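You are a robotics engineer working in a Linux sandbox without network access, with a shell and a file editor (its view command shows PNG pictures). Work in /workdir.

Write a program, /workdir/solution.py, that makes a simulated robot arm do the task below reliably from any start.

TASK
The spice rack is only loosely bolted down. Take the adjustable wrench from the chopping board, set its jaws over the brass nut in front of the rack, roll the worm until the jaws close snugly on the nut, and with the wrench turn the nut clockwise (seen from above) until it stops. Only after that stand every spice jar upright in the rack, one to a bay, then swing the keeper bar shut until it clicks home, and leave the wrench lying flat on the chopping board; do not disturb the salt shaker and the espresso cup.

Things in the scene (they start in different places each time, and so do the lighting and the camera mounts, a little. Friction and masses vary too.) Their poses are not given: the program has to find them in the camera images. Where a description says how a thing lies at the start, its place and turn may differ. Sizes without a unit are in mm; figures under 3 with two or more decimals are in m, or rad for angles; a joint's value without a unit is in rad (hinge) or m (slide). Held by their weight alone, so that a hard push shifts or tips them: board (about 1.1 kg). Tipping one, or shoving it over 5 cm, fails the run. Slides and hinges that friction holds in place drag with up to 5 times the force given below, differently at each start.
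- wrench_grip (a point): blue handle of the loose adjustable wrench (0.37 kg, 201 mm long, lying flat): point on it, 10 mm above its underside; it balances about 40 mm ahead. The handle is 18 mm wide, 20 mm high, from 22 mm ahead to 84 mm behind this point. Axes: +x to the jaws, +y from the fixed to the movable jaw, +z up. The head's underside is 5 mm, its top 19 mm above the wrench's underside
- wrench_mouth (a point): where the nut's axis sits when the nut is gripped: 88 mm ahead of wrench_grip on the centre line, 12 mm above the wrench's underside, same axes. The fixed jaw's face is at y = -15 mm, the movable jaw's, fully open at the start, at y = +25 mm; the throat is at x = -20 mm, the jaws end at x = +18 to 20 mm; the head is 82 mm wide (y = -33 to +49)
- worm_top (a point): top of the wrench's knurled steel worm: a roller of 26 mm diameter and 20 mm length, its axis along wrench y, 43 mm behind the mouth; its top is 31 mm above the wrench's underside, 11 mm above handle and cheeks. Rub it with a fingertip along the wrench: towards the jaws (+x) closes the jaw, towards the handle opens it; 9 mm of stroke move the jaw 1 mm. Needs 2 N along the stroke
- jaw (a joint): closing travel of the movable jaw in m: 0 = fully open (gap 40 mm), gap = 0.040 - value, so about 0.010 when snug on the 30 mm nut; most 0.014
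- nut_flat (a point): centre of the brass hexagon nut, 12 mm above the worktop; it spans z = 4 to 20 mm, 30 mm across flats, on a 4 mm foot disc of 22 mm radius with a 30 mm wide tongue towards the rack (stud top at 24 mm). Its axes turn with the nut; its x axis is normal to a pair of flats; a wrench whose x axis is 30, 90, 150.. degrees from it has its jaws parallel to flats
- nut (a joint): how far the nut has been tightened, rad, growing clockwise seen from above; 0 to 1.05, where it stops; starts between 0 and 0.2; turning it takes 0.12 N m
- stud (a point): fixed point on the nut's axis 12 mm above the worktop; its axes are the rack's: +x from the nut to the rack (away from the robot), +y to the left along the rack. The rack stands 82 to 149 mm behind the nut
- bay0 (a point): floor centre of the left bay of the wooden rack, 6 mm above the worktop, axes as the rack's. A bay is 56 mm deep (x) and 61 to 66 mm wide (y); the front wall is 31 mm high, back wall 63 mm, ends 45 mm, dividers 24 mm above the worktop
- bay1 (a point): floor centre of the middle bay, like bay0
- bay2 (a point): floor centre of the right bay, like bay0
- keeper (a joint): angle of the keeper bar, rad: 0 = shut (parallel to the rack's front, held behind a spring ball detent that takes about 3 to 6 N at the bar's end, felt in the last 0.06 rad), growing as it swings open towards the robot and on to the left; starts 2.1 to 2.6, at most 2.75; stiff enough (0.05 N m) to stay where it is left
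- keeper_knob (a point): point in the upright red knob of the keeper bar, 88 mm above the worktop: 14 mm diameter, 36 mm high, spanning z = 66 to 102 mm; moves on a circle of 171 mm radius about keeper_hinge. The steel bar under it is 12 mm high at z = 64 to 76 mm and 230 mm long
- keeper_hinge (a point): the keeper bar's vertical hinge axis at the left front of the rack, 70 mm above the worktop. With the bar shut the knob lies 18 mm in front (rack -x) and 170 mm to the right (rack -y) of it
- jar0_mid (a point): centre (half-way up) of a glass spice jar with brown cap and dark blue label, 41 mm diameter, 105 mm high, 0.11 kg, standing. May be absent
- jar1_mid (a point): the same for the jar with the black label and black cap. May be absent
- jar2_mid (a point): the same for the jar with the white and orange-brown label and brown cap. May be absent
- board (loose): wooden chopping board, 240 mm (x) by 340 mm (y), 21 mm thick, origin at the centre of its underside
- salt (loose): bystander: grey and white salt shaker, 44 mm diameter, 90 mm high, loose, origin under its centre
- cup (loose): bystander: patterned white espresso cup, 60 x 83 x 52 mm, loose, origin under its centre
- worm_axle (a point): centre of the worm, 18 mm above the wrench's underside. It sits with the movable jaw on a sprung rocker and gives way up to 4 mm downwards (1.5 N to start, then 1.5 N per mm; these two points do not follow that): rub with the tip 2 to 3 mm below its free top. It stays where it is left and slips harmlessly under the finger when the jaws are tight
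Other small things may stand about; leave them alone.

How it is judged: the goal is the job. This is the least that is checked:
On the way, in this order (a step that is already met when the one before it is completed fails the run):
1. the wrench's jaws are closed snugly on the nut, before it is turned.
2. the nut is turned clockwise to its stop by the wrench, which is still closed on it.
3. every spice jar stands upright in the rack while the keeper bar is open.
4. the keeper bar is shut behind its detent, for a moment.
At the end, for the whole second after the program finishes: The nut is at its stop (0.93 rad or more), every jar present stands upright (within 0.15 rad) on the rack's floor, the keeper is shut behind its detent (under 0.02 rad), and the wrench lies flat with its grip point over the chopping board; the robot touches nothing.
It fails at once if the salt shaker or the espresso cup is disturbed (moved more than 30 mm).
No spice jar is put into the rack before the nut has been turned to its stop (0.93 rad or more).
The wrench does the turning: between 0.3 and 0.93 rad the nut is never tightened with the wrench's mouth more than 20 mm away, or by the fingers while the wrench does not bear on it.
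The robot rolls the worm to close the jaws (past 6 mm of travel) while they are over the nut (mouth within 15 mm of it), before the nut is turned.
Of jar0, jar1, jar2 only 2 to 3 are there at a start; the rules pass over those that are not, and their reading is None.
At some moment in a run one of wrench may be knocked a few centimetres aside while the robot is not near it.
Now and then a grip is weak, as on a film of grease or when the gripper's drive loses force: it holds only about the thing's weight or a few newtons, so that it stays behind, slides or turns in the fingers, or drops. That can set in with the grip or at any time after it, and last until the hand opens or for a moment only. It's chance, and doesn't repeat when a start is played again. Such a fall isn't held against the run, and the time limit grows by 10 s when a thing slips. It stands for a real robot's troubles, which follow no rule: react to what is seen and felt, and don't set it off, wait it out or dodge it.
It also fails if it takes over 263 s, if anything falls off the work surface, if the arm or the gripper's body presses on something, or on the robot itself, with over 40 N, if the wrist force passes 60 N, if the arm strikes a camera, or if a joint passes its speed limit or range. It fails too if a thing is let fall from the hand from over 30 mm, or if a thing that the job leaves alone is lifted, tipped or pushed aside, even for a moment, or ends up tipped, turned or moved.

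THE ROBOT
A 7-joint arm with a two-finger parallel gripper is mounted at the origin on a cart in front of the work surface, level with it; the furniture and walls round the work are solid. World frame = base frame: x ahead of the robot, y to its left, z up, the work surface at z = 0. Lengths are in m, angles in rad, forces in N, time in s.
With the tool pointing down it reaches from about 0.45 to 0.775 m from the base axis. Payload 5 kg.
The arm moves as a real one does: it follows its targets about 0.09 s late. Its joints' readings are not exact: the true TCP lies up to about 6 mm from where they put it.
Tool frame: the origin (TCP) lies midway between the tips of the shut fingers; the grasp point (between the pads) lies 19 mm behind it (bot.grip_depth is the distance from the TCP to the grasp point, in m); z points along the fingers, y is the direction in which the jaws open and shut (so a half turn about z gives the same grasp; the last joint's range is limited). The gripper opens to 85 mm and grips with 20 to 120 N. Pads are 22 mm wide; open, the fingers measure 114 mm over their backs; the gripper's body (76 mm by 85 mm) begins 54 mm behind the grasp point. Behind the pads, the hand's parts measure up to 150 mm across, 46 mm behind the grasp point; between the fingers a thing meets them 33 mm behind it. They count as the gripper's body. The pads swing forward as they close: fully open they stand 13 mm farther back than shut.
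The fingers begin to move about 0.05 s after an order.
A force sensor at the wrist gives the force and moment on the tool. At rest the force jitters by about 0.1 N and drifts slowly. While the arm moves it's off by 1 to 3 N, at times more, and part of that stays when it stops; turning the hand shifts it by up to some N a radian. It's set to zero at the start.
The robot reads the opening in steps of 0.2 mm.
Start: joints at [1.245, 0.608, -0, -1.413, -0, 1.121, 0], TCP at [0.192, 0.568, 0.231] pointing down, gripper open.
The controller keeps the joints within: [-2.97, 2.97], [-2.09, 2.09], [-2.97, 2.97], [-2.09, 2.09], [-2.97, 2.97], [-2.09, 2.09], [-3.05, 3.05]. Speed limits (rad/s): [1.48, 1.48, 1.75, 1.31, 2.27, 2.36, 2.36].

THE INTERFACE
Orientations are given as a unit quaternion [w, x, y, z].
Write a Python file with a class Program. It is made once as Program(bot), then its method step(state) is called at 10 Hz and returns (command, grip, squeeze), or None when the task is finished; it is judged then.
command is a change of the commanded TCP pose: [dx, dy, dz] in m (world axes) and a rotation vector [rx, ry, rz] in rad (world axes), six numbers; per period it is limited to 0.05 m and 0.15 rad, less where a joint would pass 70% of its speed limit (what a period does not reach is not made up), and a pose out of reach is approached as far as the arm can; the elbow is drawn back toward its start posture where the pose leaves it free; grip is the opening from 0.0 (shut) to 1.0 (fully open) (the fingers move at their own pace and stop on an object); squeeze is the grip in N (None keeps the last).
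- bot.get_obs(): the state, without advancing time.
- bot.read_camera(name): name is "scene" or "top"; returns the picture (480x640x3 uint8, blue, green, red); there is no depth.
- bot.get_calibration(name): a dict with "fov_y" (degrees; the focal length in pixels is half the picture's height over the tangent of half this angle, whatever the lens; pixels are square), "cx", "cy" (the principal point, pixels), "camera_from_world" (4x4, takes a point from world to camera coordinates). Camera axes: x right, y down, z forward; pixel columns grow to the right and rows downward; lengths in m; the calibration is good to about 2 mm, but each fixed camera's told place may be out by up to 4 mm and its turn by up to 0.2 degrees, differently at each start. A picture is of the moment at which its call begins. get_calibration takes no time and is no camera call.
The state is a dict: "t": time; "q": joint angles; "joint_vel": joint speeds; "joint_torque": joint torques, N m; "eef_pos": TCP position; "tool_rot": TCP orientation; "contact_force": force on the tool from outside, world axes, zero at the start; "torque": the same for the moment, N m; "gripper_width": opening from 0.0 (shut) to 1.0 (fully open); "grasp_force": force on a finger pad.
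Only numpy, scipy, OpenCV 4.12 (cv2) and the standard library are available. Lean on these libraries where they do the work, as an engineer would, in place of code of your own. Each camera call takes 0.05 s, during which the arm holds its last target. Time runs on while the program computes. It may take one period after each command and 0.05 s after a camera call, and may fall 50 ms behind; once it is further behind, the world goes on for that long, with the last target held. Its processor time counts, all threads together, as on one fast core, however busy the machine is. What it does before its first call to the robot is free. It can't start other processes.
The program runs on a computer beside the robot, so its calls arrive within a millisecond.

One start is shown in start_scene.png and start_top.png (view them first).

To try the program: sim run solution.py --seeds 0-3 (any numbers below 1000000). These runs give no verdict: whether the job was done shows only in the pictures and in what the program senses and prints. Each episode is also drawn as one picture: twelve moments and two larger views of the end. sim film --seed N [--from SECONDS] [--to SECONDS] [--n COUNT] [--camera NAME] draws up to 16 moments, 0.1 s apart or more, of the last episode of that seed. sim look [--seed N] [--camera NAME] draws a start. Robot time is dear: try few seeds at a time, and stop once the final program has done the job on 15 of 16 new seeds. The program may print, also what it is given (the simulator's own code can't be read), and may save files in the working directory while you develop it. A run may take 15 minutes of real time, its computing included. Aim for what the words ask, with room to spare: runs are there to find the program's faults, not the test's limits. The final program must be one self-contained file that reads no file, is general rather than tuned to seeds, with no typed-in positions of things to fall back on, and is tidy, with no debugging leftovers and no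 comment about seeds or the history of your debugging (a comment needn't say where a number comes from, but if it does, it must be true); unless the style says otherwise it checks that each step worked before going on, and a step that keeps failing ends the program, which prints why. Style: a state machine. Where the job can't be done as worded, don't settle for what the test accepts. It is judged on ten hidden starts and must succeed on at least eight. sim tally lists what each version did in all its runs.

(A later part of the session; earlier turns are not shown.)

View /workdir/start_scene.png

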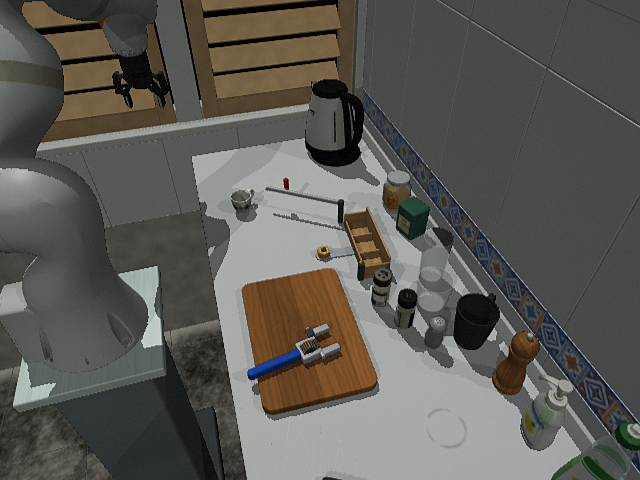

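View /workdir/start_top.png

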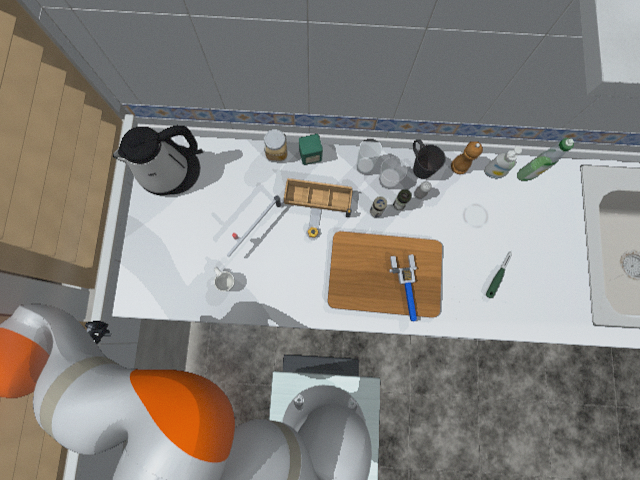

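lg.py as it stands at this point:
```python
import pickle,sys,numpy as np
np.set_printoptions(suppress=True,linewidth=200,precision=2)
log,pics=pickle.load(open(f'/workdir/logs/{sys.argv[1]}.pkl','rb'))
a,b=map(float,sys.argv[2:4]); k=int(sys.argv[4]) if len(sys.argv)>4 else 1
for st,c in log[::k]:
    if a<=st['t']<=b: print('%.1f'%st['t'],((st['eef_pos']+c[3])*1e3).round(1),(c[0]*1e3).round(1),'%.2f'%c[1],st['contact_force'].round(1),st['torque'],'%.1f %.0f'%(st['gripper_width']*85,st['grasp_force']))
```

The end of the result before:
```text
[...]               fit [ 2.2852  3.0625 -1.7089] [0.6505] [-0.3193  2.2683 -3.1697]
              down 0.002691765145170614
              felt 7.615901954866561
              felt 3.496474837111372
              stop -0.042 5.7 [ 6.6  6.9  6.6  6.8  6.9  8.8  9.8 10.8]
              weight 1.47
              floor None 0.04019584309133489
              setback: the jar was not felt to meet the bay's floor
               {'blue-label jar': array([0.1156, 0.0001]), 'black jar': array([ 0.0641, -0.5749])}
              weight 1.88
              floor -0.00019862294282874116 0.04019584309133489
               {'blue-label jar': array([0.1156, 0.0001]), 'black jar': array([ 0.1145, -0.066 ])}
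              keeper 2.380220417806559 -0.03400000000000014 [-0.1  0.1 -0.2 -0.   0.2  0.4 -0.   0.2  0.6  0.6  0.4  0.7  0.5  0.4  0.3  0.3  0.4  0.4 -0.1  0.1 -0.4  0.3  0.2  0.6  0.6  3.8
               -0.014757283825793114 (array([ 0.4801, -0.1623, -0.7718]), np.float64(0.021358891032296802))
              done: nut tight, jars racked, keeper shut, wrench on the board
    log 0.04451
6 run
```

```bash
cd /workdir; grep -n -B4 -A6 'setback' r1.txt | grep -v rub | cut -c1-150; grep -h '   see' r1.txt | awk '{print $NF}' | sort | uniq -c; grep -A14 close_jaws r1.txt | grep rub | head -40
```

```text
66-               blue-label jar 0.0 0.0 0.52 True
67-     104.2 s  pick_jar
68-     109.1 s  lift_jar
69-              weight 0.31
70:              setback: the jar stayed behind
71-     113.0 s  lift_jar
72-              weight 1.36
73-     115.2 s  carry_jar
74-     121.2 s  cross_wall
75-     126.3 s  stand_jar
76-              floor 0.0001916955794997316 0.03999180327868852
--
93-       7.2 s  pick_wrench
94-              see [ 0.2  0.3 -0.6] 0.9
95-      13.2 s  lift_wrench
96-              see [ -1.6  -1.1 -61.1] 0.88
97:              setback: the wrench did not come up level
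98-      14.6 s  lay_wrench
99-              see [ 1.5  1.8 -9.9] 0.9
100-      18.6 s  pick_wrench
101-              see [ 0.  -0.   0.3] 0.9
102-      20.1 s  lift_wrench
103-              see [  1.    1.4 -17.3] 0.89
--
218-      47.7 s  free_wrench
220-              see [-1.8 -0.9 -6.7] 0.91
221-      51.7 s  lift_wrench
222:              setback: the wrench did not come up level
223-      53.2 s  lay_wrench
224-      54.2 s  locate_wrench
225-               (array([0.474 , 0.153 , 0.5098]), np.float64(0.00035835661906549006)) None
226-      57.3 s  pick_wrench
227-      62.1 s  lift_wrench
228-      64.4 s  return_wrench
--
268-      13.6 s  lift_wrench
269-              see [-0.2 -0.6 13.9] 0.84
270-      14.9 s  gauge_arm
271-              see [-0.4 -1.  20.7] 0.9
272:              setback: the wrench slipped or caught on the way
273-      20.1 s  lay_wrench
274-      25.5 s  locate_wrench
275-               (array([0.494 , 0.1196, 1.0109]), np.float64(0.006553093537179767)) None
276-      28.6 s  pick_wrench
277-      33.4 s  lift_wrench
278-      35.6 s  return_wrench
--
287-              see [ 2.3  3.4 -8.1] 0.88
288-              fit [0.9653 0.533  2.4385] [1.0426] [ 4.2112  3.7835 -3.3707]
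289-      53.2 s  seat_wrench
290-              down 0.007513541213205615
291:              setback: the jaws did not go down over the nut
292-      55.5 s  back_off_nut
293-              see [  1.3  -0.4 -17.3] 0.88
294-      56.7 s  return_wrench
295-      60.7 s  lay_wrench
296-              see [-1.1 -4.   7.8] 0.91
297-      64.2 s  pick_wrench
--
383-              see [ 0.3  0.9 -3. ] 0.91
384-      12.1 s  lift_wrench
385-              see [  1.    1.7 -25.1] 0.91
386-      13.4 s  gauge_arm
387:              setback: the wrench slipped or caught on the way
388-      14.0 s  lay_wrench
389-              see [-0.2  3.7 11.1] 0.9
390-      16.0 s  pick_wrench
391-              see [-0.2 -0.  -1.5] 0.91
392-      17.6 s  lift_wrench
393-              see [  0.2   2.3 -42.7] 0.91
394:              setback: the wrench did not come up level
395-      18.9 s  lay_wrench
396-              see [0.8 3.1 7.6] 0.91
397-      22.2 s  pick_wrench
398-              see [0.  0.  0.3] 0.91
399-      23.8 s  lift_wrench
400-              see [  1.6   2.8 -11.6] 0.91
--
514-      68.3 s  carry_jar
515-      72.8 s  cross_wall
516-      77.9 s  stand_jar
517-              floor None 0.04019584309133489
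518:              setback: the jar was not felt to meet the bay's floor
519-      82.5 s  locate_jars
520-               {'blue-label jar': array([0.1156, 0.0001]), 'black jar': array([ 0.0641, -0.5749])}
521-      85.4 s  choose_jar
522-               black jar 0.0 0.0 0.93 True
523-      85.8 s  pick_jar
524-      92.8 s  lift_jar
      1 0.84
     23 0.87
      9 0.88
     10 0.89
     34 0.9
     33 0.91
      3 0.92
              rub [-2.1 -2.3 -2.5 -2.5 -2.7 -1.6] [4.9 4.9 5.5 4.5 5.1 5.1]
              rub [-3.1 -2.3 -2.7 -3.  -2.4 -1.2] [5.3 5.2 5.  5.5 4.4 3.3]
              rub [-2.4 -2.7 -2.4 -2.5 -2.4 -1.9] [4.9 4.6 5.  4.6 4.5 3.9]
              rub [-2.7 -3.3 -3.4 -2.3 -2.5 -1.8] [4.9 4.6 4.8 4.7 4.2 3.5]
              rub [-3.4 -3.3 -7.1 -6.3 -5.4 -2.5] [4.5 5.1 5.9 5.8 5.2 2.8]
              rub [-8.4 -7.4 -7.1 -7.3 -6.6 -1.4] [7.4 7.2 7.1 6.6 6.3 2.6]
              rub [-2.2 -2.1 -2.  -2.2 -1.6 -0.3] [4.3 4.7 5.2 5.  4.6 2.4]
              rub [-3.5 -2.3 -2.5 -3.  -2.5 -0.7] [5.2 5.2 5.1 4.9 4.1 2.5]
              rub [-2.8 -2.6 -2.8 -3.  -1.9 -1.1] [5.4 5.7 5.1 5.2 4.6 2.4]
              rub [-2.9 -2.2 -2.9 -2.8 -2.  -1. ] [4.7 4.5 4.2 4.2 3.8 2.1]
              rub [-2.7 -2.  -2.2 -3.2 -4.3 -0.8] [4.6 4.9 5.2 5.7 4.3 1.6]
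              rub [-9.5 -7.8 -8.2 -7.6 -4.  -0.9] [7.3 7.6 7.3 7.8 4.9 2.1]
              rub [-8.3 -8.1 -8.1 -8.2 -3.6 -0.4] [7.8 8.  7.8 7.1 4.5 0.9]
              rub [-3.1 -2.4 -2.7 -2.9 -1.7 -0.8] [5.3 5.4 5.6 5.2 4.5 2.5]
              rub [-3.2 -2.9 -2.9 -3.5 -2.3 -1.6] [4.1 4.5 4.9 4.7 3.9 1.5]
              rub [-2.9 -2.7 -2.8 -2.2 -1.9 -1. ] [4.7 4.5 5.4 4.5 4.7 2.4]
              rub [-2.9 -3.2 -2.9 -2.7 -1.7 -0.7] [5.4 5.2 4.9 5.6 3.7 2.1]
              rub [-3.1 -2.6 -2.9 -3.3 -4.1 -0.8] [4.9 4.8 5.2 5.8 4.8 1.1]
              rub [-8.7 -7.5 -7.1 -8.  -3.2 -0.1] [7.8 7.5 7.3 7.2 3.9 1.1]
              rub [-8.  -7.2 -7.8 -7.1 -3.6 -0.6] [8.  7.9 7.5 8.  4.5 1.8]
              rub [-4.2 -2.7 -2.7 -3.4 -3.5 -2.5] [5.4 5.3 5.2 5.3 4.4 4.7]
              rub [-3.2 -2.7 -2.9 -3.1 -2.8 -1.7] [4.5 4.6 4.4 4.5 4.8 4.1]
              rub [-3.4 -2.8 -2.8 -3.1 -2.6 -2.1] [5.  5.3 4.7 4.6 4.6 4.6]
              rub [-2.9 -3.  -2.5 -2.5 -2.7 -2.1] [4.8 4.6 4.7 5.1 5.3 4.5]
              rub [-5.6 -7.4 -7.4 -7.4 -7.4 -2.9] [6.  7.8 7.5 7.3 7.5 4.6]
              rub [-11.9  -8.9  -8.5  -8.4  -8.5  -4.8] [9.3 8.7 8.  8.3 8.  5.7]
              rub [-2.6 -1.9 -2.6 -2.4 -2.6 -1.9] [5.1 5.1 5.5 4.9 4.9 4.6]
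              rub [-3.  -2.5 -2.3 -3.1 -2.2 -1.1] [4.2 4.5 4.9 4.9 4.3 3.7]
              rub [-3.5 -3.1 -3.1 -3.4 -3.3 -2.2] [4.8 4.8 4.9 5.1 5.5 3.7]
              rub [-2.5 -2.2 -2.3 -2.3 -3.  -1.3] [5.4 5.  4.7 5.3 5.4 4.5]
              rub [-2.2 -6.8 -7.3 -7.3 -6.8 -1.6] [4.7 7.2 7.1 7.5 7.6 4. ]
              rub [-8.1 -7.3 -7.4 -7.8 -7.8 -1.5] [8.  7.9 8.4 8.3 7.3 2.8]
              rub [-2.8 -2.6 -2.6 -2.2 -2.  -1.5] [5.3 4.9 5.3 5.4 5.8 4.8]
              rub [-2.9 -2.9 -2.5 -2.1 -2.3 -1.1] [4.8 4.8 5.1 5.4 5.2 4.1]
              rub [-3.1 -2.7 -2.7 -2.4 -2.1 -1.5] [4.8 5.3 5.3 5.  5.  4.2]
              rub [-2.7 -2.5 -2.6 -2.2 -1.9 -1.7] [5.1 5.3 5.3 5.  4.9 4.1]
              rub [-5.7 -8.3 -7.8 -7.9 -7.8 -3.5] [6.4 8.2 7.5 7.8 7.7 3.7]
              rub [-11.9  -9.4  -9.   -9.7  -9.3  -3.7] [9.1 8.5 9.  8.  9.  4.9]
```

```bash
cd /workdir; echo 39; python3 lg.py 0.02301 13.5 16.8; echo 101; python3 lg.py 0.07018 12.5 19; echo 100;  python3 lg.py 0.07815 19.2 20.4;  python3 lg.py 0.07815 54 55.6; echo 36; python3 lg.py 0.03717 51.8 53.4;  echo 37; python3 lg.py 0.06419 109.2 112; echo 102; python3 lg.py 0.04451 66 82 3
```

```text
39
13.6 [ 433.6 -218.1   24. ] [ 433.6 -218.1   24. ] -0.68 [ 0.4  0.1 -0.3] [0. 0. 0.] 34.3 0
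13.7 [ 433.6 -218.2   24. ] [ 433.6 -218.1   24. ] -0.68 [-0.1 -0.9 -0.3] [-0.04  0.03 -0.01] 19.4 0
13.8 [ 433.8 -218.2   24.2] [ 433.6 -218.1   24. ] -0.68 [-1.4  0.1 10.3] [ 0.03  0.25 -0.02] 16.5 58
13.8 [ 433.8 -218.2   24.2] [ 433.6 -218.1   24. ] -0.68 [-1.4 -0.1 10.4] [-0.    0.26 -0.  ] 16.5 58
13.9 [ 433.6 -218.1   24.7] [ 433.6 -218.1   26. ] -0.68 [-0.  -0.3 -4.5] [0.08 0.14 0.  ] 16.5 58
14.1 [ 433.4 -218.    27.2] [ 433.6 -218.1   30.5] -0.68 [-0.2 -0.  -4.3] [ 0.09  0.12 -0.01] 16.5 58
14.2 [ 433.5 -218.1   31.4] [ 433.6 -218.1   35. ] -0.68 [ 0.4 -0.1 -4.4] [ 0.07  0.11 -0.01] 16.5 58
14.2 [ 433.6 -218.    35.1] [ 433.6 -218.1   37. ] -0.68 [ 0.3 -0.2 -3.9] [ 0.08  0.12 -0.01] 16.5 58
14.3 [ 433.6 -218.1   36.7] [ 433.6 -218.1   37. ] -0.68 [-0.  -0.3 -3.7] [ 0.08  0.11 -0.  ] 16.5 58
14.4 [ 433.5 -218.1   36.9] [ 433.6 -218.1   37. ] -0.68 [ 0.3 -0.2 -3.5] [ 0.08  0.12 -0.03] 16.5 58
14.6 [ 433.5 -218.1   36.9] [ 433.6 -218.1   37. ] -0.68 [ 0.2 -0.1 -3.8] [ 0.08  0.12 -0.  ] 16.5 58
14.7 [ 433.5 -218.    36.9] [ 433.6 -218.1   37. ] -0.68 [ 0.  -0.4 -4. ] [ 0.07  0.12 -0.01] 16.5 58
14.8 [ 433.5 -218.    36.9] [ 433.6 -218.1   37. ] -0.68 [ 0.2 -0.3 -3.9] [ 0.08  0.09 -0.01] 16.5 58
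14.9 [ 433.5 -218.1   36.8] [ 433.6 -218.1   36.5] -0.68 [ 0.4  0.1 -3.7] [ 0.06  0.13 -0.01] 16.5 58
15.0 [ 433.5 -218.1   36.3] [ 433.6 -218.1   36. ] -0.68 [ 0.  -0.3 -3.8] [ 0.07  0.12 -0.02] 16.5 58
15.1 [ 433.5 -218.    35.8] [ 433.6 -218.1   35.6] -0.68 [ 0.2 -0.  -3.8] [0.07 0.11 0.  ] 16.5 58
15.2 [ 433.5 -218.    35.4] [ 433.6 -218.1   35.1] -0.68 [ 0.3  0.  -4. ] [ 0.07  0.12 -0.  ] 16.5 58
15.3 [ 433.5 -218.1   34.9] [ 433.6 -218.1   34.6] -0.68 [-0.2  0.  -3.7] [0.08 0.1  0.01] 16.5 58
15.4 [ 433.5 -218.1   34.4] [ 433.6 -218.1   34.1] -0.68 [-0.1  0.1 -3.7] [0.09 0.12 0.01] 16.5 58
15.5 [ 433.5 -218.    33.9] [ 433.6 -218.1   33.6] -0.68 [ 0.3  0.3 -3.4] [0.07 0.13 0.  ] 16.5 58
15.6 [ 433.5 -218.    33.4] [ 433.6 -218.1   33.1] -0.68 [ 0.2  0.2 -3.7] [0.08 0.12 0.01] 16.5 58
15.7 [ 433.5 -218.1   32.9] [ 433.6 -218.1   32.7] -0.68 [-0.2 -0.  -3.7] [ 0.06  0.11 -0.  ] 16.5 58
15.8 [ 433.5 -218.1   32.5] [ 433.6 -218.1   32.2] -0.68 [-0.1  0.3 -4. ] [0.05 0.12 0.  ] 16.5 58
15.9 [ 433.5 -218.1   32. ] [ 433.6 -218.1   31.7] -0.68 [-0.3  0.4 -3.5] [0.07 0.1  0.02] 16.5 58
16.0 [ 433.5 -218.1   31.5] [ 433.6 -218.1   31.2] -0.68 [ 0.2  0.3 -3.4] [0.07 0.1  0.  ] 16.5 58
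16.1 [ 433.5 -218.1   31. ] [ 433.6 -218.1   30.7] -0.68 [-0.2 -0.1 -3.5] [ 0.08  0.1  -0.01] 16.5 58
16.2 [ 433.5 -218.    30.5] [ 433.6 -218.1   30.2] -0.68 [-0.1  0.1 -3.6] [ 0.06  0.1  -0.01] 16.5 58
16.3 [ 433.5 -218.1   30. ] [ 433.6 -218.1   29.8] -0.68 [-0.1 -0.1 -3.2] [ 0.07  0.14 -0.  ] 16.5 58
16.4 [ 433.5 -218.1   29.6] [ 433.6 -218.1   29.3] -0.68 [ 0.1  0.  -3.6] [0.08 0.12 0.  ] 16.5 58
16.5 [ 433.5 -218.    29.1] [ 433.6 -218.1   28.8] -0.68 [-0.3  0.4 -3.7] [0.05 0.13 0.01] 16.5 58
16.6 [ 433.5 -218.1   28.6] [ 433.6 -218.1   28.3] -0.68 [ 0.1  0.3 -3.6] [0.06 0.1  0.01] 16.5 58
16.7 [ 433.5 -218.1   28.1] [ 433.6 -218.1   27.8] -0.68 [ 0.   0.3 -3.5] [0.08 0.11 0.01] 16.5 58
16.8 [ 433.5 -218.1   27.6] [ 433.6 -218.1   27.3] -0.68 [ 0.3  0.3 -3.9] [ 0.07  0.13 -0.  ] 16.5 58
101
12.5 [ 418.6 -248.9   24. ] [ 418.6 -248.8   24. ] -0.50 [ 0.8  0.5 -0.2] [0.02 0.01 0.02] 19.4 0
12.6 [ 418.7 -249.    24.2] [ 418.6 -248.8   24. ] -0.50 [-0.2 -0.4  9.8] [0.   0.18 0.08] 16.5 58
12.7 [ 418.7 -249.    24.2] [ 418.6 -248.8   24. ] -0.50 [-0.  -0.2 10.2] [-0.01  0.2   0.09] 16.5 58
12.8 [ 418.5 -248.8   24.7] [ 418.6 -248.8   26. ] -0.50 [ 0.5  0.1 -4.4] [0.06 0.14 0.02] 16.5 58
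12.9 [ 418.4 -248.7   27.2] [ 418.6 -248.8   30.5] -0.50 [-0.  -0.5 -4.7] [0.08 0.15 0.  ] 16.5 58
13.0 [ 418.4 -248.8   31.4] [ 418.6 -248.8   35. ] -0.50 [ 0.5  0.5 -3.7] [0.05 0.13 0.04] 16.5 58
13.1 [ 418.5 -248.8   35.1] [ 418.6 -248.8   37. ] -0.50 [ 0.3 -0.5 -3.7] [ 0.07  0.16 -0.02] 16.5 58
13.2 [ 418.5 -248.8   36.7] [ 418.6 -248.8   37. ] -0.50 [ 0.8 -0.1 -4. ] [0.07 0.16 0.02] 16.5 58
13.3 [ 418.5 -248.8   36.9] [ 418.6 -248.8   37. ] -0.50 [ 0.6  0.  -4.2] [0.07 0.17 0.04] 16.5 58
13.4 [ 418.4 -248.8   36.9] [ 418.6 -248.8   37. ] -0.50 [ 0.9  0.  -3.9] [0.06 0.16 0.02] 16.5 58
13.7 [ 418.5 -248.6   36.9] [ 418.7 -248.1   37. ] -0.50 [-0.8  0.8 -4.4] [0.09 0.23 0.02] 16.1 61
13.8 [ 418.8 -247.6   36.9] [ 419.1 -246.1   37. ] -0.49 [ 0.2 -0.8 -2.8] [-0.04 -0.02 -0.04] 16.1 61
13.9 [ 419.2 -245.2   36.9] [ 419.7 -242.8   37. ] -0.47 [ 0.2 -1.2 -2.3] [-0.05 -0.02 -0.04] 16.1 61
14.0 [ 419.5 -243.8   36.9] [ 419.2 -245.2   36.9] -0.47 [ 0.8  0.8 -2.3] [ 0.08 -0.02  0.02] 16.1 61
14.1 [ 419.2 -245.    36.9] [ 419.2 -245.2   36.9] -0.47 [ 0.3 -0.1 -2.3] [ 0.07 -0.05  0.05] 16.1 61
14.2 [ 419.2 -245.2   36.9] [ 419.2 -245.2   36.9] -0.47 [ 0.3  0.4 -2.2] [ 0.09 -0.04  0.05] 16.1 61
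14.3 [ 419.2 -245.2   36.7] [ 419.2 -245.2   36.4] -0.47 [ 0.4  0.3 -1.8] [ 0.08 -0.03  0.05] 16.1 62
14.4 [ 419.2 -245.2   36.3] [ 419.2 -245.2   36. ] -0.47 [ 0.2  0.3 -1.4] [ 0.05 -0.02  0.03] 16.1 62
14.5 [ 419.2 -245.2   35.8] [ 419.2 -245.2   35.5] -0.47 [-0.6  0.4  1.1] [ 0.02 -0.06  0.02] 16.1 62
14.6 [ 419.2 -245.2   35.4] [ 419.2 -245.2   35. ] -0.47 [-1.2  0.9  4. ] [ 0.03 -0.07  0.03] 16.1 62
14.7 [ 419.3 -245.3   34.9] [ 419.2 -245.2   34.5] -0.47 [-1.8  1.   6.9] [-0.02 -0.05  0.02] 16.1 63
14.8 [ 419.3 -245.3   34.5] [ 419.2 -245.2   34. ] -0.47 [-1.9  0.8  9.4] [-0.03 -0.12  0.02] 16.1 63
14.9 [ 419.4 -245.3   34. ] [ 419.2 -245.2   33.5] -0.47 [-2.4  1.2 11.9] [-0.05 -0.17  0.03] 16.1 63
15.0 [ 419.4 -245.4   33.6] [ 419.2 -245.2   33. ] -0.47 [-2.7  1.4 14.2] [-0.07 -0.19  0.01] 16.1 63
15.1 [ 419.5 -245.4   33.6] [ 419.4 -245.4   34.1] -0.47 [-1.   0.5  9.2] [-0.19 -0.25  0.02] 16.1 63
15.2 [ 419.6 -245.5   34.2] [ 419.4 -245.4   34.1] -0.47 [-0.4 -0.3  6.6] [-0.19 -0.26 -0.02] 16.1 63
15.3 [ 419.5 -245.4   34.2] [ 419.4 -245.4   34.1] -0.47 [ 0.2 -0.2  0.6] [-0.01 -0.   -0.  ] 22.0 0
15.4 [ 419.4 -245.4   34.1] [ 419.4 -245.4   34.1] -0.47 [ 0.3 -0.4  0.5] [-0.01 -0.   -0.01] 35.5 0
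15.5 [ 419.4 -245.4   34.1] [ 419.4 -245.4   34.1] -0.47 [ 0.2 -0.2  0.5] [-0.01 -0.03  0.  ] 35.9 0
15.6 [ 419.3 -245.3   35.5] [ 419.4 -245.4   38.5] -0.47 [ 0.5 -0.2 -0.4] [-0.   -0.02  0.  ] 35.9 0
15.7 [ 419.3 -245.3   41.4] [ 419.4 -245.4   48.8] -0.47 [ 0.4 -0.  -1.4] [ 0.01  0.01 -0.  ] 35.9 0
15.8 [ 419.4 -245.3   51.9] [ 419.4 -245.4   61.2] -0.47 [-0.1 -0.3 -0.6] [ 0.02  0.   -0.01] 35.9 0
15.9 [ 419.5 -245.4   63.5] [ 419.4 -245.4   71.6] -0.47 [ 0.3 -0.4  0.2] [ 0.   -0.01 -0.02] 35.9 0
16.0 [ 419.6 -245.4   72.1] [ 419.4 -245.4   76. ] -0.47 [-0.  -0.7  0.9] [ 0.03  0.03 -0.  ] 35.9 0
16.1 [ 419.4 -244.8   75.9] [ 419.2 -243.5   76. ] -0.46 [ 0.8 -0.4  0.5] [-0.01 -0.01  0.01] 41.8 0
16.2 [ 419.2 -243.    76. ] [ 419.  -241.6   76. ] -0.46 [ 0.5 -0.4  0.1] [ 0.02  0.01 -0.  ] 54.7 0
16.3 [ 419.  -241.7   76. ] [ 419.  -241.6   76. ] -0.46 [ 0.5 -0.2  0.1] [ 0.01 -0.   -0.01] 55.1 0
16.5 [ 419.1 -241.6   74.4] [ 418.9 -241.6   70.8] -0.46 [ 0.1 -0.   1. ] [ 0.02  0.02 -0.  ] 55.1 0
16.6 [ 419.  -241.6   68.2] [ 418.9 -241.6   61.2] -0.46 [-0.  -0.3  0.7] [-0.02 -0.   -0.02] 55.1 0
16.7 [ 418.8 -241.6   60.4] [ 418.8 -241.6   56. ] -0.46 [ 0.3  0.3 -0.8] [-0.    0.    0.02] 55.1 0
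16.8 [ 418.7 -241.5   56.1] [ 418.8 -241.6   54.9] -0.46 [ 0.4 -0.   0.2] [-0.01  0.01  0.02] 55.1 0
16.9 [ 418.8 -241.6   54.1] [ 418.8 -241.6   52. ] -0.46 [ 0.7  0.  -0.1] [-0.01  0.01  0.01] 55.1 0
17.0 [ 418.9 -241.6   50.9] [ 418.8 -241.6   47.7] -0.46 [0.1 0.3 0.9] [-0.04 -0.02  0.  ] 55.1 0
17.1 [ 418.9 -241.6   46.5] [ 418.8 -241.6   42.7] -0.46 [ 0.2 -0.1  0.4] [-0.01 -0.01  0.  ] 55.1 0
17.2 [ 418.8 -241.6   41.4] [ 418.8 -241.6   37.3] -0.46 [ 0.3 -0.4  0.4] [ 0.01 -0.01 -0.01] 55.1 0
17.3 [ 418.8 -241.6   36.2] [ 418.8 -241.6   32.3] -0.46 [ 0.7 -0.2  0.4] [-0.   -0.    0.01] 55.1 0
17.4 [ 418.8 -241.6   31.4] [ 418.8 -241.6   28. ] -0.46 [ 1.  -0.1  0. ] [ 0.01 -0.01  0.02] 55.1 0
17.5 [ 418.8 -241.6   27.5] [ 418.8 -241.6   25.1] -0.46 [ 0.2  0.2 -0. ] [-0.   -0.01 -0.01] 55.1 0
17.6 [ 418.8 -241.5   25. ] [ 418.8 -241.6   24. ] -0.46 [ 0.6  0.1 -0.6] [-0.    0.    0.02] 55.1 0
17.7 [ 418.8 -241.5   24.1] [ 418.8 -241.6   24. ] -0.46 [ 0.6 -0.  -0. ] [-0.01  0.    0.02] 55.1 0
17.8 [ 418.8 -241.6   24. ] [ 418.8 -241.6   24. ] -0.46 [ 0.5 -0.1  0. ] [-0.  0.  0.] 49.2 0
17.9 [ 418.8 -241.6   24. ] [ 418.8 -241.6   24. ] -0.46 [ 0.1 -0.1  0.1] [ 0.   -0.01  0.03] 34.3 0
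18.0 [ 418.8 -241.6   24. ] [ 418.8 -241.6   24. ] -0.46 [0.5 0.1 0. ] [0.   0.02 0.01] 19.4 0
18.1 [ 419.  -241.7   24.2] [ 418.8 -241.6   24. ] -0.46 [-0.2 -0.5 10.4] [0.01 0.14 0.09] 16.5 58
18.2 [ 419.  -241.7   24.2] [ 418.8 -241.6   24. ] -0.46 [-0.2 -0.1 10.6] [-0.    0.17  0.09] 16.5 58
18.3 [ 418.8 -241.6   24.7] [ 418.8 -241.6   26. ] -0.46 [ 0.3 -0.1 -2.6] [-0.02  0.03  0.02] 16.5 59
18.4 [ 418.7 -241.5   27.2] [ 418.8 -241.6   30.5] -0.46 [ 0.5 -0.6 -2.8] [ 0.01  0.05 -0.01] 16.5 59
18.5 [ 418.7 -241.5   31.4] [ 418.8 -241.6   35. ] -0.46 [-0.1 -0.1 -3.9] [ 0.03  0.16 -0.  ] 16.3 59
18.6 [ 418.7 -241.5   35.1] [ 418.8 -241.6   37. ] -0.46 [ 0.7 -0.6 -3.4] [0.06 0.14 0.  ] 16.3 59
18.7 [ 418.8 -241.5   36.7] [ 418.8 -241.6   37. ] -0.46 [ 0.5 -0.1 -3.5] [ 0.07  0.12 -0.  ] 16.3 59
18.8 [ 418.7 -241.5   36.9] [ 418.8 -241.6   37. ] -0.46 [ 0.1 -0.2 -3.9] [ 0.05  0.11 -0.  ] 16.3 59
18.9 [ 418.7 -241.5   36.9] [ 418.8 -241.6   37. ] -0.46 [ 0.2 -0.  -4. ] [ 0.05  0.14 -0.02] 16.3 59
100
19.2 [461.4 125.2  36.9] [461.5 125.2  37. ] 0.48 [ 0.1  0.4 -3.5] [-0.07  0.12  0.  ] 16.5 58
19.3 [461.4 125.2  36.9] [461.5 125.2  37. ] 0.48 [-0.3  0.3 -3.6] [-0.08  0.1  -0.01] 16.5 58
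19.4 [461.4 125.2  36.9] [461.5 125.2  37. ] 0.48 [-0.2  0.3 -3.4] [-0.07  0.1  -0.02] 16.5 58
19.6 [461.7 125.2  36.9] [462.5 125.2  37. ] 0.50 [-0.3  0.6 -3.8] [-0.07  0.11 -0.01] 16.5 58
19.7 [463.1 125.2  36.9] [465.2 125.2  37. ] 0.55 [-0.1  0.1 -3.2] [-0.09  0.13 -0.  ] 16.5 58
19.8 [466.2 125.3  37. ] [469.3 125.2  37. ] 0.62 [-0.2 -1.3 -2. ] [-0.1   0.03 -0.1 ] 16.5 51
19.9 [470.5 125.2  36.9] [474.5 125.2  37. ] 0.71 [-0.1 -0.1 -1.3] [-0.03 -0.02 -0.01] 16.7 35
20.0 [475.8 125.2  36.9] [480.3 125.2  37. ] 0.82 [-0.5  0.5 -1.5] [-0.04 -0.04 -0.03] 16.9 32
20.1 [478.5 125.2  36.9] [475.8 125.2  36.9] 0.82 [ 1.3  0.5 -1.5] [ 0.01 -0.17 -0.04] 16.9 32
20.2 [476.2 125.2  36.9] [475.8 125.2  36.9] 0.82 [-0.3  0.2 -2.2] [ 0.01  0.01 -0.01] 16.9 32
20.3 [475.8 125.2  36.9] [475.8 125.2  36.9] 0.82 [ 0.   0.1 -2.3] [ 0.04 -0.05 -0.02] 16.9 32
54.0 [510.9 122.8  22. ] [511.1 122.8  22. ] 1.38 [ 0.1 -0.2 -3.7] [-0.15 -0.    0.01] 16.3 59
54.1 [510.9 122.8  21.9] [511.1 122.8  22. ] 1.38 [ 0.4  0.1 -3.2] [-0.16 -0.01  0.  ] 16.3 59
54.2 [511.  122.8  21.6] [511.1 122.8  21. ] 1.38 [-0.2  0.1 -2.8] [-0.14  0.01  0.01] 16.3 59
54.3 [510.9 122.8  20.7] [511.1 122.8  20. ] 1.38 [-0.   0.1 -3.5] [-0.15  0.01  0.01] 16.3 59
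54.4 [510.9 122.8  19.7] [511.1 122.8  19. ] 1.38 [-0.2 -0.5 -3. ] [-0.15  0.02 -0.01] 16.3 59
54.5 [510.9 122.8  18.7] [511.1 122.8  18. ] 1.38 [-0.2 -0.1 -2.8] [-0.15 -0.02 -0.01] 16.3 59
54.6 [510.9 122.8  17.7] [511.1 122.8  17. ] 1.38 [-0.2  0.5 -3.4] [-0.16  0.   -0.  ] 16.3 59
54.7 [510.9 122.8  16.7] [511.1 122.8  16. ] 1.38 [ 0.1  0.2 -3. ] [-0.15  0.01 -0.  ] 16.3 59
54.8 [510.9 122.8  15.7] [511.1 122.8  15. ] 1.38 [-0.1 -0.3 -3. ] [-0.17 -0.   -0.01] 16.3 59
54.9 [510.9 122.8  14.7] [511.1 122.8  14. ] 1.38 [-0.2 -0.  -3.3] [-0.15  0.01 -0.01] 16.3 59
55.0 [511.  122.8  13.4] [511.1 122.8  12. ] 1.38 [-0.3 -0.  -2.9] [-0.18 -0.    0.  ] 16.3 59
55.1 [510.9 122.8  11.4] [511.1 122.8  10. ] 1.38 [-0.3  0.1 -3. ] [-0.16 -0.01  0.01] 16.3 59
55.2 [510.9 122.8   9.4] [511.1 122.8   8. ] 1.38 [-0.5 -0.4 -3.1] [-0.16  0.01 -0.  ] 16.3 59
55.3 [511.  122.8   7.5] [511.1 122.8   6. ] 1.38 [-0.8 -0.7  1.8] [ 0.17 -0.06  0.01] 16.3 59
55.4 [511.  122.8   6.9] [511.  122.8   8. ] 1.38 [-0.6 -0.4  3. ] [ 0.36 -0.11  0.02] 16.3 60
55.5 [511.1 122.9   7.9] [511.  122.8   8. ] 1.38 [-0.2  1.   0.3] [ 0.31 -0.08  0.03] 16.3 59
36
51.8 [471.8 154.2   3.1] [471.8 154.2   3. ] 0.49 [-0.5 -0.  -0.5] [-0.01  0.02  0.  ] 34.1 0
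51.9 [471.8 154.2   3. ] [471.8 154.2   3. ] 0.49 [-0.6  0.2 -0.2] [0.   0.01 0.01] 28.2 0
52.0 [471.9 154.2   3.2] [471.8 154.2   3. ] 0.49 [-1.5 -1.5 15.4] [-0.36  0.32 -0.4 ] 16.5 59
52.1 [472.  154.1   3.2] [471.8 154.2   3. ] 0.49 [-2.  -1.8 11.4] [-0.48  0.27 -0.35] 16.5 59
52.2 [472.  154.    3.3] [471.8 154.2   3.8] 0.49 [ 1.7 -3.7 -2. ] [-0.85 -0.48 -0.36] 16.5 59
52.3 [471.9 154.    4.4] [471.8 154.2   6. ] 0.49 [ 1.3 -2.9 -1.4] [-0.67 -0.36 -0.22] 17.5 15
52.4 [471.9 154.    6.8] [471.8 154.2   9.2] 0.49 [ 1.1 -3.4 -1.1] [-0.66 -0.36 -0.18] 17.5 13
52.5 [471.9 154.   10.2] [471.8 154.2  13.2] 0.49 [ 1.6 -2.7 -1.1] [-0.66 -0.34 -0.16] 17.5 11
52.6 [471.9 154.   14.3] [471.8 154.2  17.7] 0.49 [ 1.  -2.4 -1. ] [-0.56 -0.3  -0.09] 17.5 9
52.7 [471.9 154.1  18.8] [471.8 154.2  22.3] 0.49 [ 1.3 -1.7 -0.5] [-0.42 -0.21 -0.04] 16.9 13
52.8 [471.8 154.2  23.3] [471.8 154.2  26.8] 0.49 [-0.5 -0.2 -0.4] [-0.01 -0.02 -0.  ] 2.7 0
52.9 [472.  154.3  25.3] [471.8 154.2  23.3] 0.49 [-0.3  0.4  1.5] [ 0.01 -0.02  0.01] 0.0 0
53.0 [471.8 154.2  23.6] [471.8 154.2  23.3] 0.49 [-0.3  0.2 -0. ] [-0.    0.02 -0.  ] 0.0 0
53.1 [471.8 154.2  23.3] [471.8 154.2  23.3] 0.49 [-0.7  0.6  0. ] [ 0.01 -0.   -0.01] 0.0 0
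53.2 [471.8 154.2  23.3] [471.8 154.2  23.3] 0.49 [-0.5  0.2 -0.1] [ 0.02  0.01 -0.01] 0.0 0
53.3 [471.8 154.2  23.3] [471.8 154.2  23.3] 0.49 [-0.5  0.5  0.1] [-0. -0. -0.] 5.9 0
37
109.2 [ 620.  -261.    61.1] [ 620. -261.   61.] 0.00 [ 0.3  0.3 -0. ] [ 0.01 -0.01  0.  ] 62.0 0
109.3 [ 620. -261.   61.] [ 620. -261.   61.] 0.00 [ 0.4  0.6 -0.1] [ 0.01 -0.    0.03] 62.0 0
109.4 [ 620. -261.   61.] [ 620. -261.   61.] 0.00 [0.3 0.7 0.1] [ 0.02 -0.02  0.  ] 62.0 0
109.5 [ 620. -261.   61.] [ 620. -261.   61.] 0.00 [ 0.4  0.6 -0.3] [-0.01 -0.    0.02] 62.0 0
109.6 [ 620. -261.   61.] [ 620. -261.   61.] 0.00 [ 0.5  0.4 -0.3] [ 0.02 -0.02  0.02] 62.0 0
109.7 [ 620. -261.   61.] [ 620. -261.   61.] 0.00 [0.4 0.6 0.1] [ 0.02 -0.02  0.02] 62.0 0
109.8 [ 620. -261.   61.] [ 620. -261.   61.] 0.00 [ 0.5  0.4 -0.2] [ 0.01 -0.01 -0.  ] 62.0 0
109.9 [ 620. -261.   61.] [ 620. -261.   61.] 0.00 [ 0.5  0.3 -0.3] [-0.02 -0.01 -0.  ] 56.1 0
110.0 [ 620. -261.   61.] [ 620. -261.   61.] 0.00 [0.7 0.6 0. ] [0.01 0.01 0.01] 41.4 0
110.1 [ 620.  -261.    61.1] [ 620. -261.   61.] 0.00 [0.3 0.5 1.8] [0.07 0.05 0.01] 40.0 21
110.2 [ 620.  -261.    61.1] [ 620. -261.   61.] 0.00 [-0.3  0.6  0.9] [0.07 0.09 0.02] 40.0 21
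110.3 [ 619.9 -261.    61.5] [ 620.  -261.    62.6] 0.00 [ 0.   0.4 -1. ] [-0.04  0.01  0.01] 40.4 10
110.4 [ 619.9 -261.    63.4] [ 620. -261.   66.] 0.00 [-0.1  0.3 -1.1] [ 0.02 -0.    0.01] 40.4 9
110.5 [ 620.  -261.    66.8] [ 620.  -261.    69.4] 0.00 [ 1.   0.4 -1.2] [-0.   -0.01  0.02] 40.4 8
110.6 [ 620.  -261.    69.6] [ 620. -261.   71.] 0.00 [ 1.   0.4 -0.4] [ 0.05 -0.    0.01] 40.4 7
110.7 [ 620.  -261.    70.9] [ 620. -261.   71.] 0.00 [ 0.2  0.6 -0.2] [ 0.02 -0.    0.02] 40.4 7
110.8 [ 620. -261.   71.] [ 620. -261.   71.] 0.00 [ 0.3  0.5 -0.6] [ 0.02 -0.04  0.02] 40.2 9
110.9 [ 620. -261.   71.] [ 620. -261.   71.] 0.00 [ 0.5  0.3 -0.4] [ 0.   -0.03  0.01] 40.2 9
111.0 [ 620. -261.   71.] [ 620. -261.   71.] 0.00 [ 0.5  0.3 -0.4] [-0.01 -0.02  0.01] 40.2 9
111.1 [ 620. -261.   71.] [ 620. -261.   71.] 0.00 [ 0.4  0.5 -0.4] [-0.01 -0.03  0.  ] 40.2 9
111.2 [ 620. -261.   71.] [ 620. -261.   71.] 0.00 [ 0.8  0.1 -0.4] [-0.03 -0.05  0.02] 40.2 9
111.3 [ 620. -261.   71.] [ 620. -261.   71.] 0.00 [ 0.4  0.4 -0.6] [-0.02 -0.04 -0.  ] 40.2 9
111.4 [ 620. -261.   71.] [ 620. -261.   71.] 0.00 [ 0.7  0.5 -0.3] [-0.01 -0.07  0.01] 40.2 9
111.5 [ 620. -261.   71.] [ 620. -261.   71.] 0.00 [ 0.5  0.3 -0.6] [-0.02 -0.02  0.01] 40.2 9
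111.6 [ 620.  -261.    70.7] [ 620. -261.   70.] 0.00 [0.2 0.8 0.6] [0.04 0.01 0.02] 40.2 9
111.7 [ 620.  -261.    69.8] [ 620. -261.   69.] 0.00 [0.7 0.2 0.8] [-0.01 -0.    0.03] 40.2 9
111.8 [ 620.  -261.    68.8] [ 620. -261.   68.] 0.00 [ 0.4 -0.1  0.9] [ 0. -0.  0.] 40.2 9
111.9 [ 620.  -261.    67.8] [ 620. -261.   67.] 0.00 [ 0.6 -0.1  0.8] [-0.01 -0.01  0.01] 40.2 10
102
66.1 [664.9 -87.   61.8] [665. -87.  61.] 0.00 [ 0.1 -0.1 -0.3] [-0.   -0.02  0.01] 62.0 0
66.4 [665. -87.  61.] [665. -87.  61.] 0.00 [0.  0.3 0.1] [-0.01 -0.    0.  ] 62.0 0
66.7 [665. -87.  61.] [665. -87.  61.] 0.00 [0.1 0.3 0. ] [-0.   -0.02  0.  ] 62.0 0
67.0 [665. -87.  61.] [665. -87.  61.] 0.00 [0.2 0.4 0.3] [0.   0.01 0.01] 41.4 0
67.3 [664.9 -87.   61.4] [665.  -87.   62.6] 0.00 [-0.1  0.2 -1.2] [-0.    0.01 -0.  ] 40.0 20
67.6 [665.  -87.   69.6] [665. -87.  71.] 0.00 [ 0.3  0.4 -0.9] [0.01 0.01 0.  ] 40.0 20
67.9 [665. -87.  71.] [665. -87.  71.] 0.00 [ 0.2  0.1 -1.4] [-0.   -0.02 -0.01] 40.2 18
68.2 [665.  -87.   70.9] [665. -87.  71.] 0.00 [ 0.1  0.1 -1.4] [ 0.    0.02 -0.  ] 40.2 18
68.5 [665.  -86.9  70.9] [665.1 -86.5  71. ] 0.00 [-0.2  0.1 -1.4] [-0.02 -0.    0.  ] 40.2 18
68.8 [665.8 -82.1  71. ] [666.2 -79.7  71. ] 0.01 [ 0.3 -0.1 -1.3] [-0.01 -0.01 -0.01] 40.2 18
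69.1 [667.6 -69.8  70.9] [668.1 -65.7  71. ] 0.02 [-0.2 -0.6 -1.3] [-0.03 -0.   -0.  ] 40.2 18
69.4 [668.7 -51.1  70.9] [668.6 -45.6  71. ] 0.06 [-0.   0.1 -1.3] [-0.02 -0.01 -0.  ] 40.2 18
69.7 [665.2 -28.   70.9] [663.1 -21.8  71. ] 0.11 [ 0.3 -0.1 -1.3] [-0.01 -0.02 -0.  ] 40.2 18
70.0 [650.4  -5.9  70.9] [644.7  -1.3  71. ] 0.19 [-0.2  0.2 -1.5] [0.   0.   0.01] 40.2 18
70.3 [624.4   9.1  71. ] [617.   12.4  71. ] 0.24 [-0.4  0.2 -1.2] [ 0.02 -0.01  0.01] 40.2 18
70.6 [596.6  24.8  71. ] [590.4  30.2  71. ] 0.20 [-0.5 -0.2 -1.5] [-0.02  0.01 -0.  ] 40.2 18
70.9 [579.  50.  71.] [576.6  57.4  71. ] 0.09 [ 0.2 -0.6 -0.6] [ 0.01  0.02 -0.01] 40.2 18
71.2 [574.4  79.5  71. ] [574.5  87.1  71. ] -0.01 [-0.5  0.3 -0.6] [ 0.01  0.01 -0.  ] 40.2 18
71.5 [576.8 108.   71. ] [577.9 114.9  71. ] -0.08 [ 0.1  0.1 -0.6] [ 0.    0.01 -0.01] 40.2 18
71.8 [582.1 133.4  71. ] [583.6 139.3  71. ] -0.12 [ 0.4  0.4 -1.5] [-0.01 -0.    0.01] 40.2 18
72.1 [588.  154.1  71. ] [589.6 158.7  71. ] -0.11 [ 0.1  0.1 -1.7] [0.01 0.   0.01] 40.2 18
72.4 [593.1 168.9  71. ] [594.2 171.7  71. ] -0.07 [-0.   0.7 -1. ] [ 0.01  0.   -0.01] 40.2 18
72.7 [596.1 176.6  71. ] [596.6 177.6  71. ] -0.04 [-0.2  0.2 -1.1] [ 0.02  0.   -0.  ] 40.2 18
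73.0 [596.7 178.   71. ] [596.7 178.   71. ] 0.00 [-0.6  0.7 -0.8] [ 0.01 -0.01  0.01] 40.2 18
73.3 [596.7 178.   70.9] [596.7 178.   71. ] 0.20 [-0.   0.5 -1.1] [-0.01 -0.   -0.01] 40.2 18
73.6 [596.7 178.   70.9] [596.7 178.   71. ] 0.51 [ 0.4  0.5 -0.9] [-0.01 -0.    0.01] 40.2 18
73.9 [596.7 178.   70.9] [596.7 178.   71. ] 0.86 [-0.5  0.6 -1. ] [-0.01  0.01  0.01] 40.2 18
74.2 [596.7 178.   70.9] [596.7 178.   71. ] 1.19 [ 0.1 -0.1 -0.7] [-0.01 -0.01  0.01] 40.2 18
74.5 [596.7 178.   71. ] [596.7 178.   71. ] 1.43 [-0.8  0.5 -0.8] [0.01 0.01 0.  ] 40.2 18
74.8 [596.7 178.   70.9] [596.7 178.   71. ] 1.53 [-0.3  0.1 -1. ] [-0.01  0.01 -0.01] 40.2 18
75.1 [596.7 178.   71. ] [596.7 178.   71. ] 1.53 [-0.3  0.3 -0.9] [-0.   -0.   -0.02] 40.2 18
75.4 [596.7 178.   79.9] [596.7 178.   85. ] 1.53 [ 0.4 -0.2 -1.9] [ 0.    0.   -0.01] 40.2 18
75.7 [596.8 178.1  97.1] [596.7 178.   99. ] 1.53 [-0.   0.1 -0.7] [ 0.01 -0.    0.  ] 40.2 18
76.0 [598.9 177.9  99. ] [600.4 177.9  99. ] 1.53 [-0.7 -0.1 -0.7] [-0.01 -0.   -0.  ] 40.2 18
76.3 [606.1 177.6  99. ] [608.4 177.6  99. ] 1.53 [-0.2  0.2 -1.2] [-0.   -0.   -0.01] 40.2 18
76.6 [614.5 177.3  99. ] [616.4 177.2  99. ] 1.53 [-0.2 -0.  -1.2] [-0.01 -0.02 -0.  ] 40.2 18
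76.9 [619.5 177.1  98.9] [620.  177.1  99. ] 1.53 [-0.1  0.  -0.9] [-0.   -0.01 -0.  ] 40.2 18
77.2 [625.7 176.9  99. ] [629.3 176.7  99. ] 1.53 [-0.5 -0.1 -1.6] [-0.01  0.02 -0.  ] 40.2 18
77.5 [643.1 176.1  99. ] [648.  175.9  99. ] 1.53 [-0.2  0.5 -0.9] [ 0.   -0.01  0.  ] 40.2 18
77.8 [659.3 175.4  98.9] [662.  175.3  99. ] 1.53 [ 0.5  0.6 -1.2] [ 0.01 -0.03  0.  ] 40.2 18
78.1 [663.1 175.3  98.9] [663.2 175.3  99. ] 1.53 [-0.4 -0.1 -0.9] [ 0.02  0.01 -0.01] 40.2 18
78.4 [663.1 175.3  95.7] [663.2 175.3  94.6] 1.53 [-0.5  0.6 -0.6] [ 0.   -0.   -0.02] 40.2 18
78.7 [663.1 175.3  91.4] [663.2 175.3  90.3] 1.53 [ 0.  -0.3 -0.9] [-0.01 -0.01 -0.  ] 40.2 18
79.0 [663.1 175.3  87. ] [663.2 175.3  85.9] 1.53 [-0.2  0.4 -1.1] [-0.    0.   -0.01] 40.2 18
79.3 [663.1 175.3  82.7] [663.2 175.3  81.6] 1.53 [ 0.1  0.1 -0.8] [ 0.   -0.01 -0.01] 40.2 18
79.6 [663.1 175.3  78.3] [663.2 175.3  77.2] 1.53 [-0.3  0.2 -0.6] [ 0.01 -0.   -0.  ] 40.2 18
79.9 [663.1 175.3  74. ] [663.2 175.3  72.9] 1.53 [ 0.   0.4 -1. ] [ 0.01 -0.02 -0.02] 40.2 18
80.2 [663.1 175.3  69.9] [663.2 175.3  69.6] 1.53 [-0.3  0.2 -1.2] [ 0.01 -0.    0.  ] 40.2 18
80.5 [663.1 175.3  68.7] [663.2 175.3  68.4] 1.53 [ 0.1  0.1 -0.9] [0.01 0.01 0.  ] 40.2 18
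80.8 [663.1 175.3  67.5] [663.2 175.3  67.2] 1.53 [ 0.   0.4 -1. ] [-0.   -0.    0.01] 40.2 18
81.1 [663.2 175.3  66.4] [663.2 175.3  66. ] 1.53 [-1.   0.5  1.9] [0.01 0.17 0.  ] 40.2 18
81.4 [663.2 175.3  65.2] [663.2 175.3  64.8] 1.53 [-0.8  0.6  1.7] [0.01 0.17 0.01] 40.2 18
81.7 [663.2 175.3  64. ] [663.2 175.3  64. ] 1.53 [0.3 0.2 0. ] [-0.01  0.02  0.  ] 46.1 0
82.0 [663.  175.3  65.9] [663.2 175.3  70.4] 1.53 [-0.1  0.2 -1. ] [ 0.01  0.02 -0.01] 55.9 0
```

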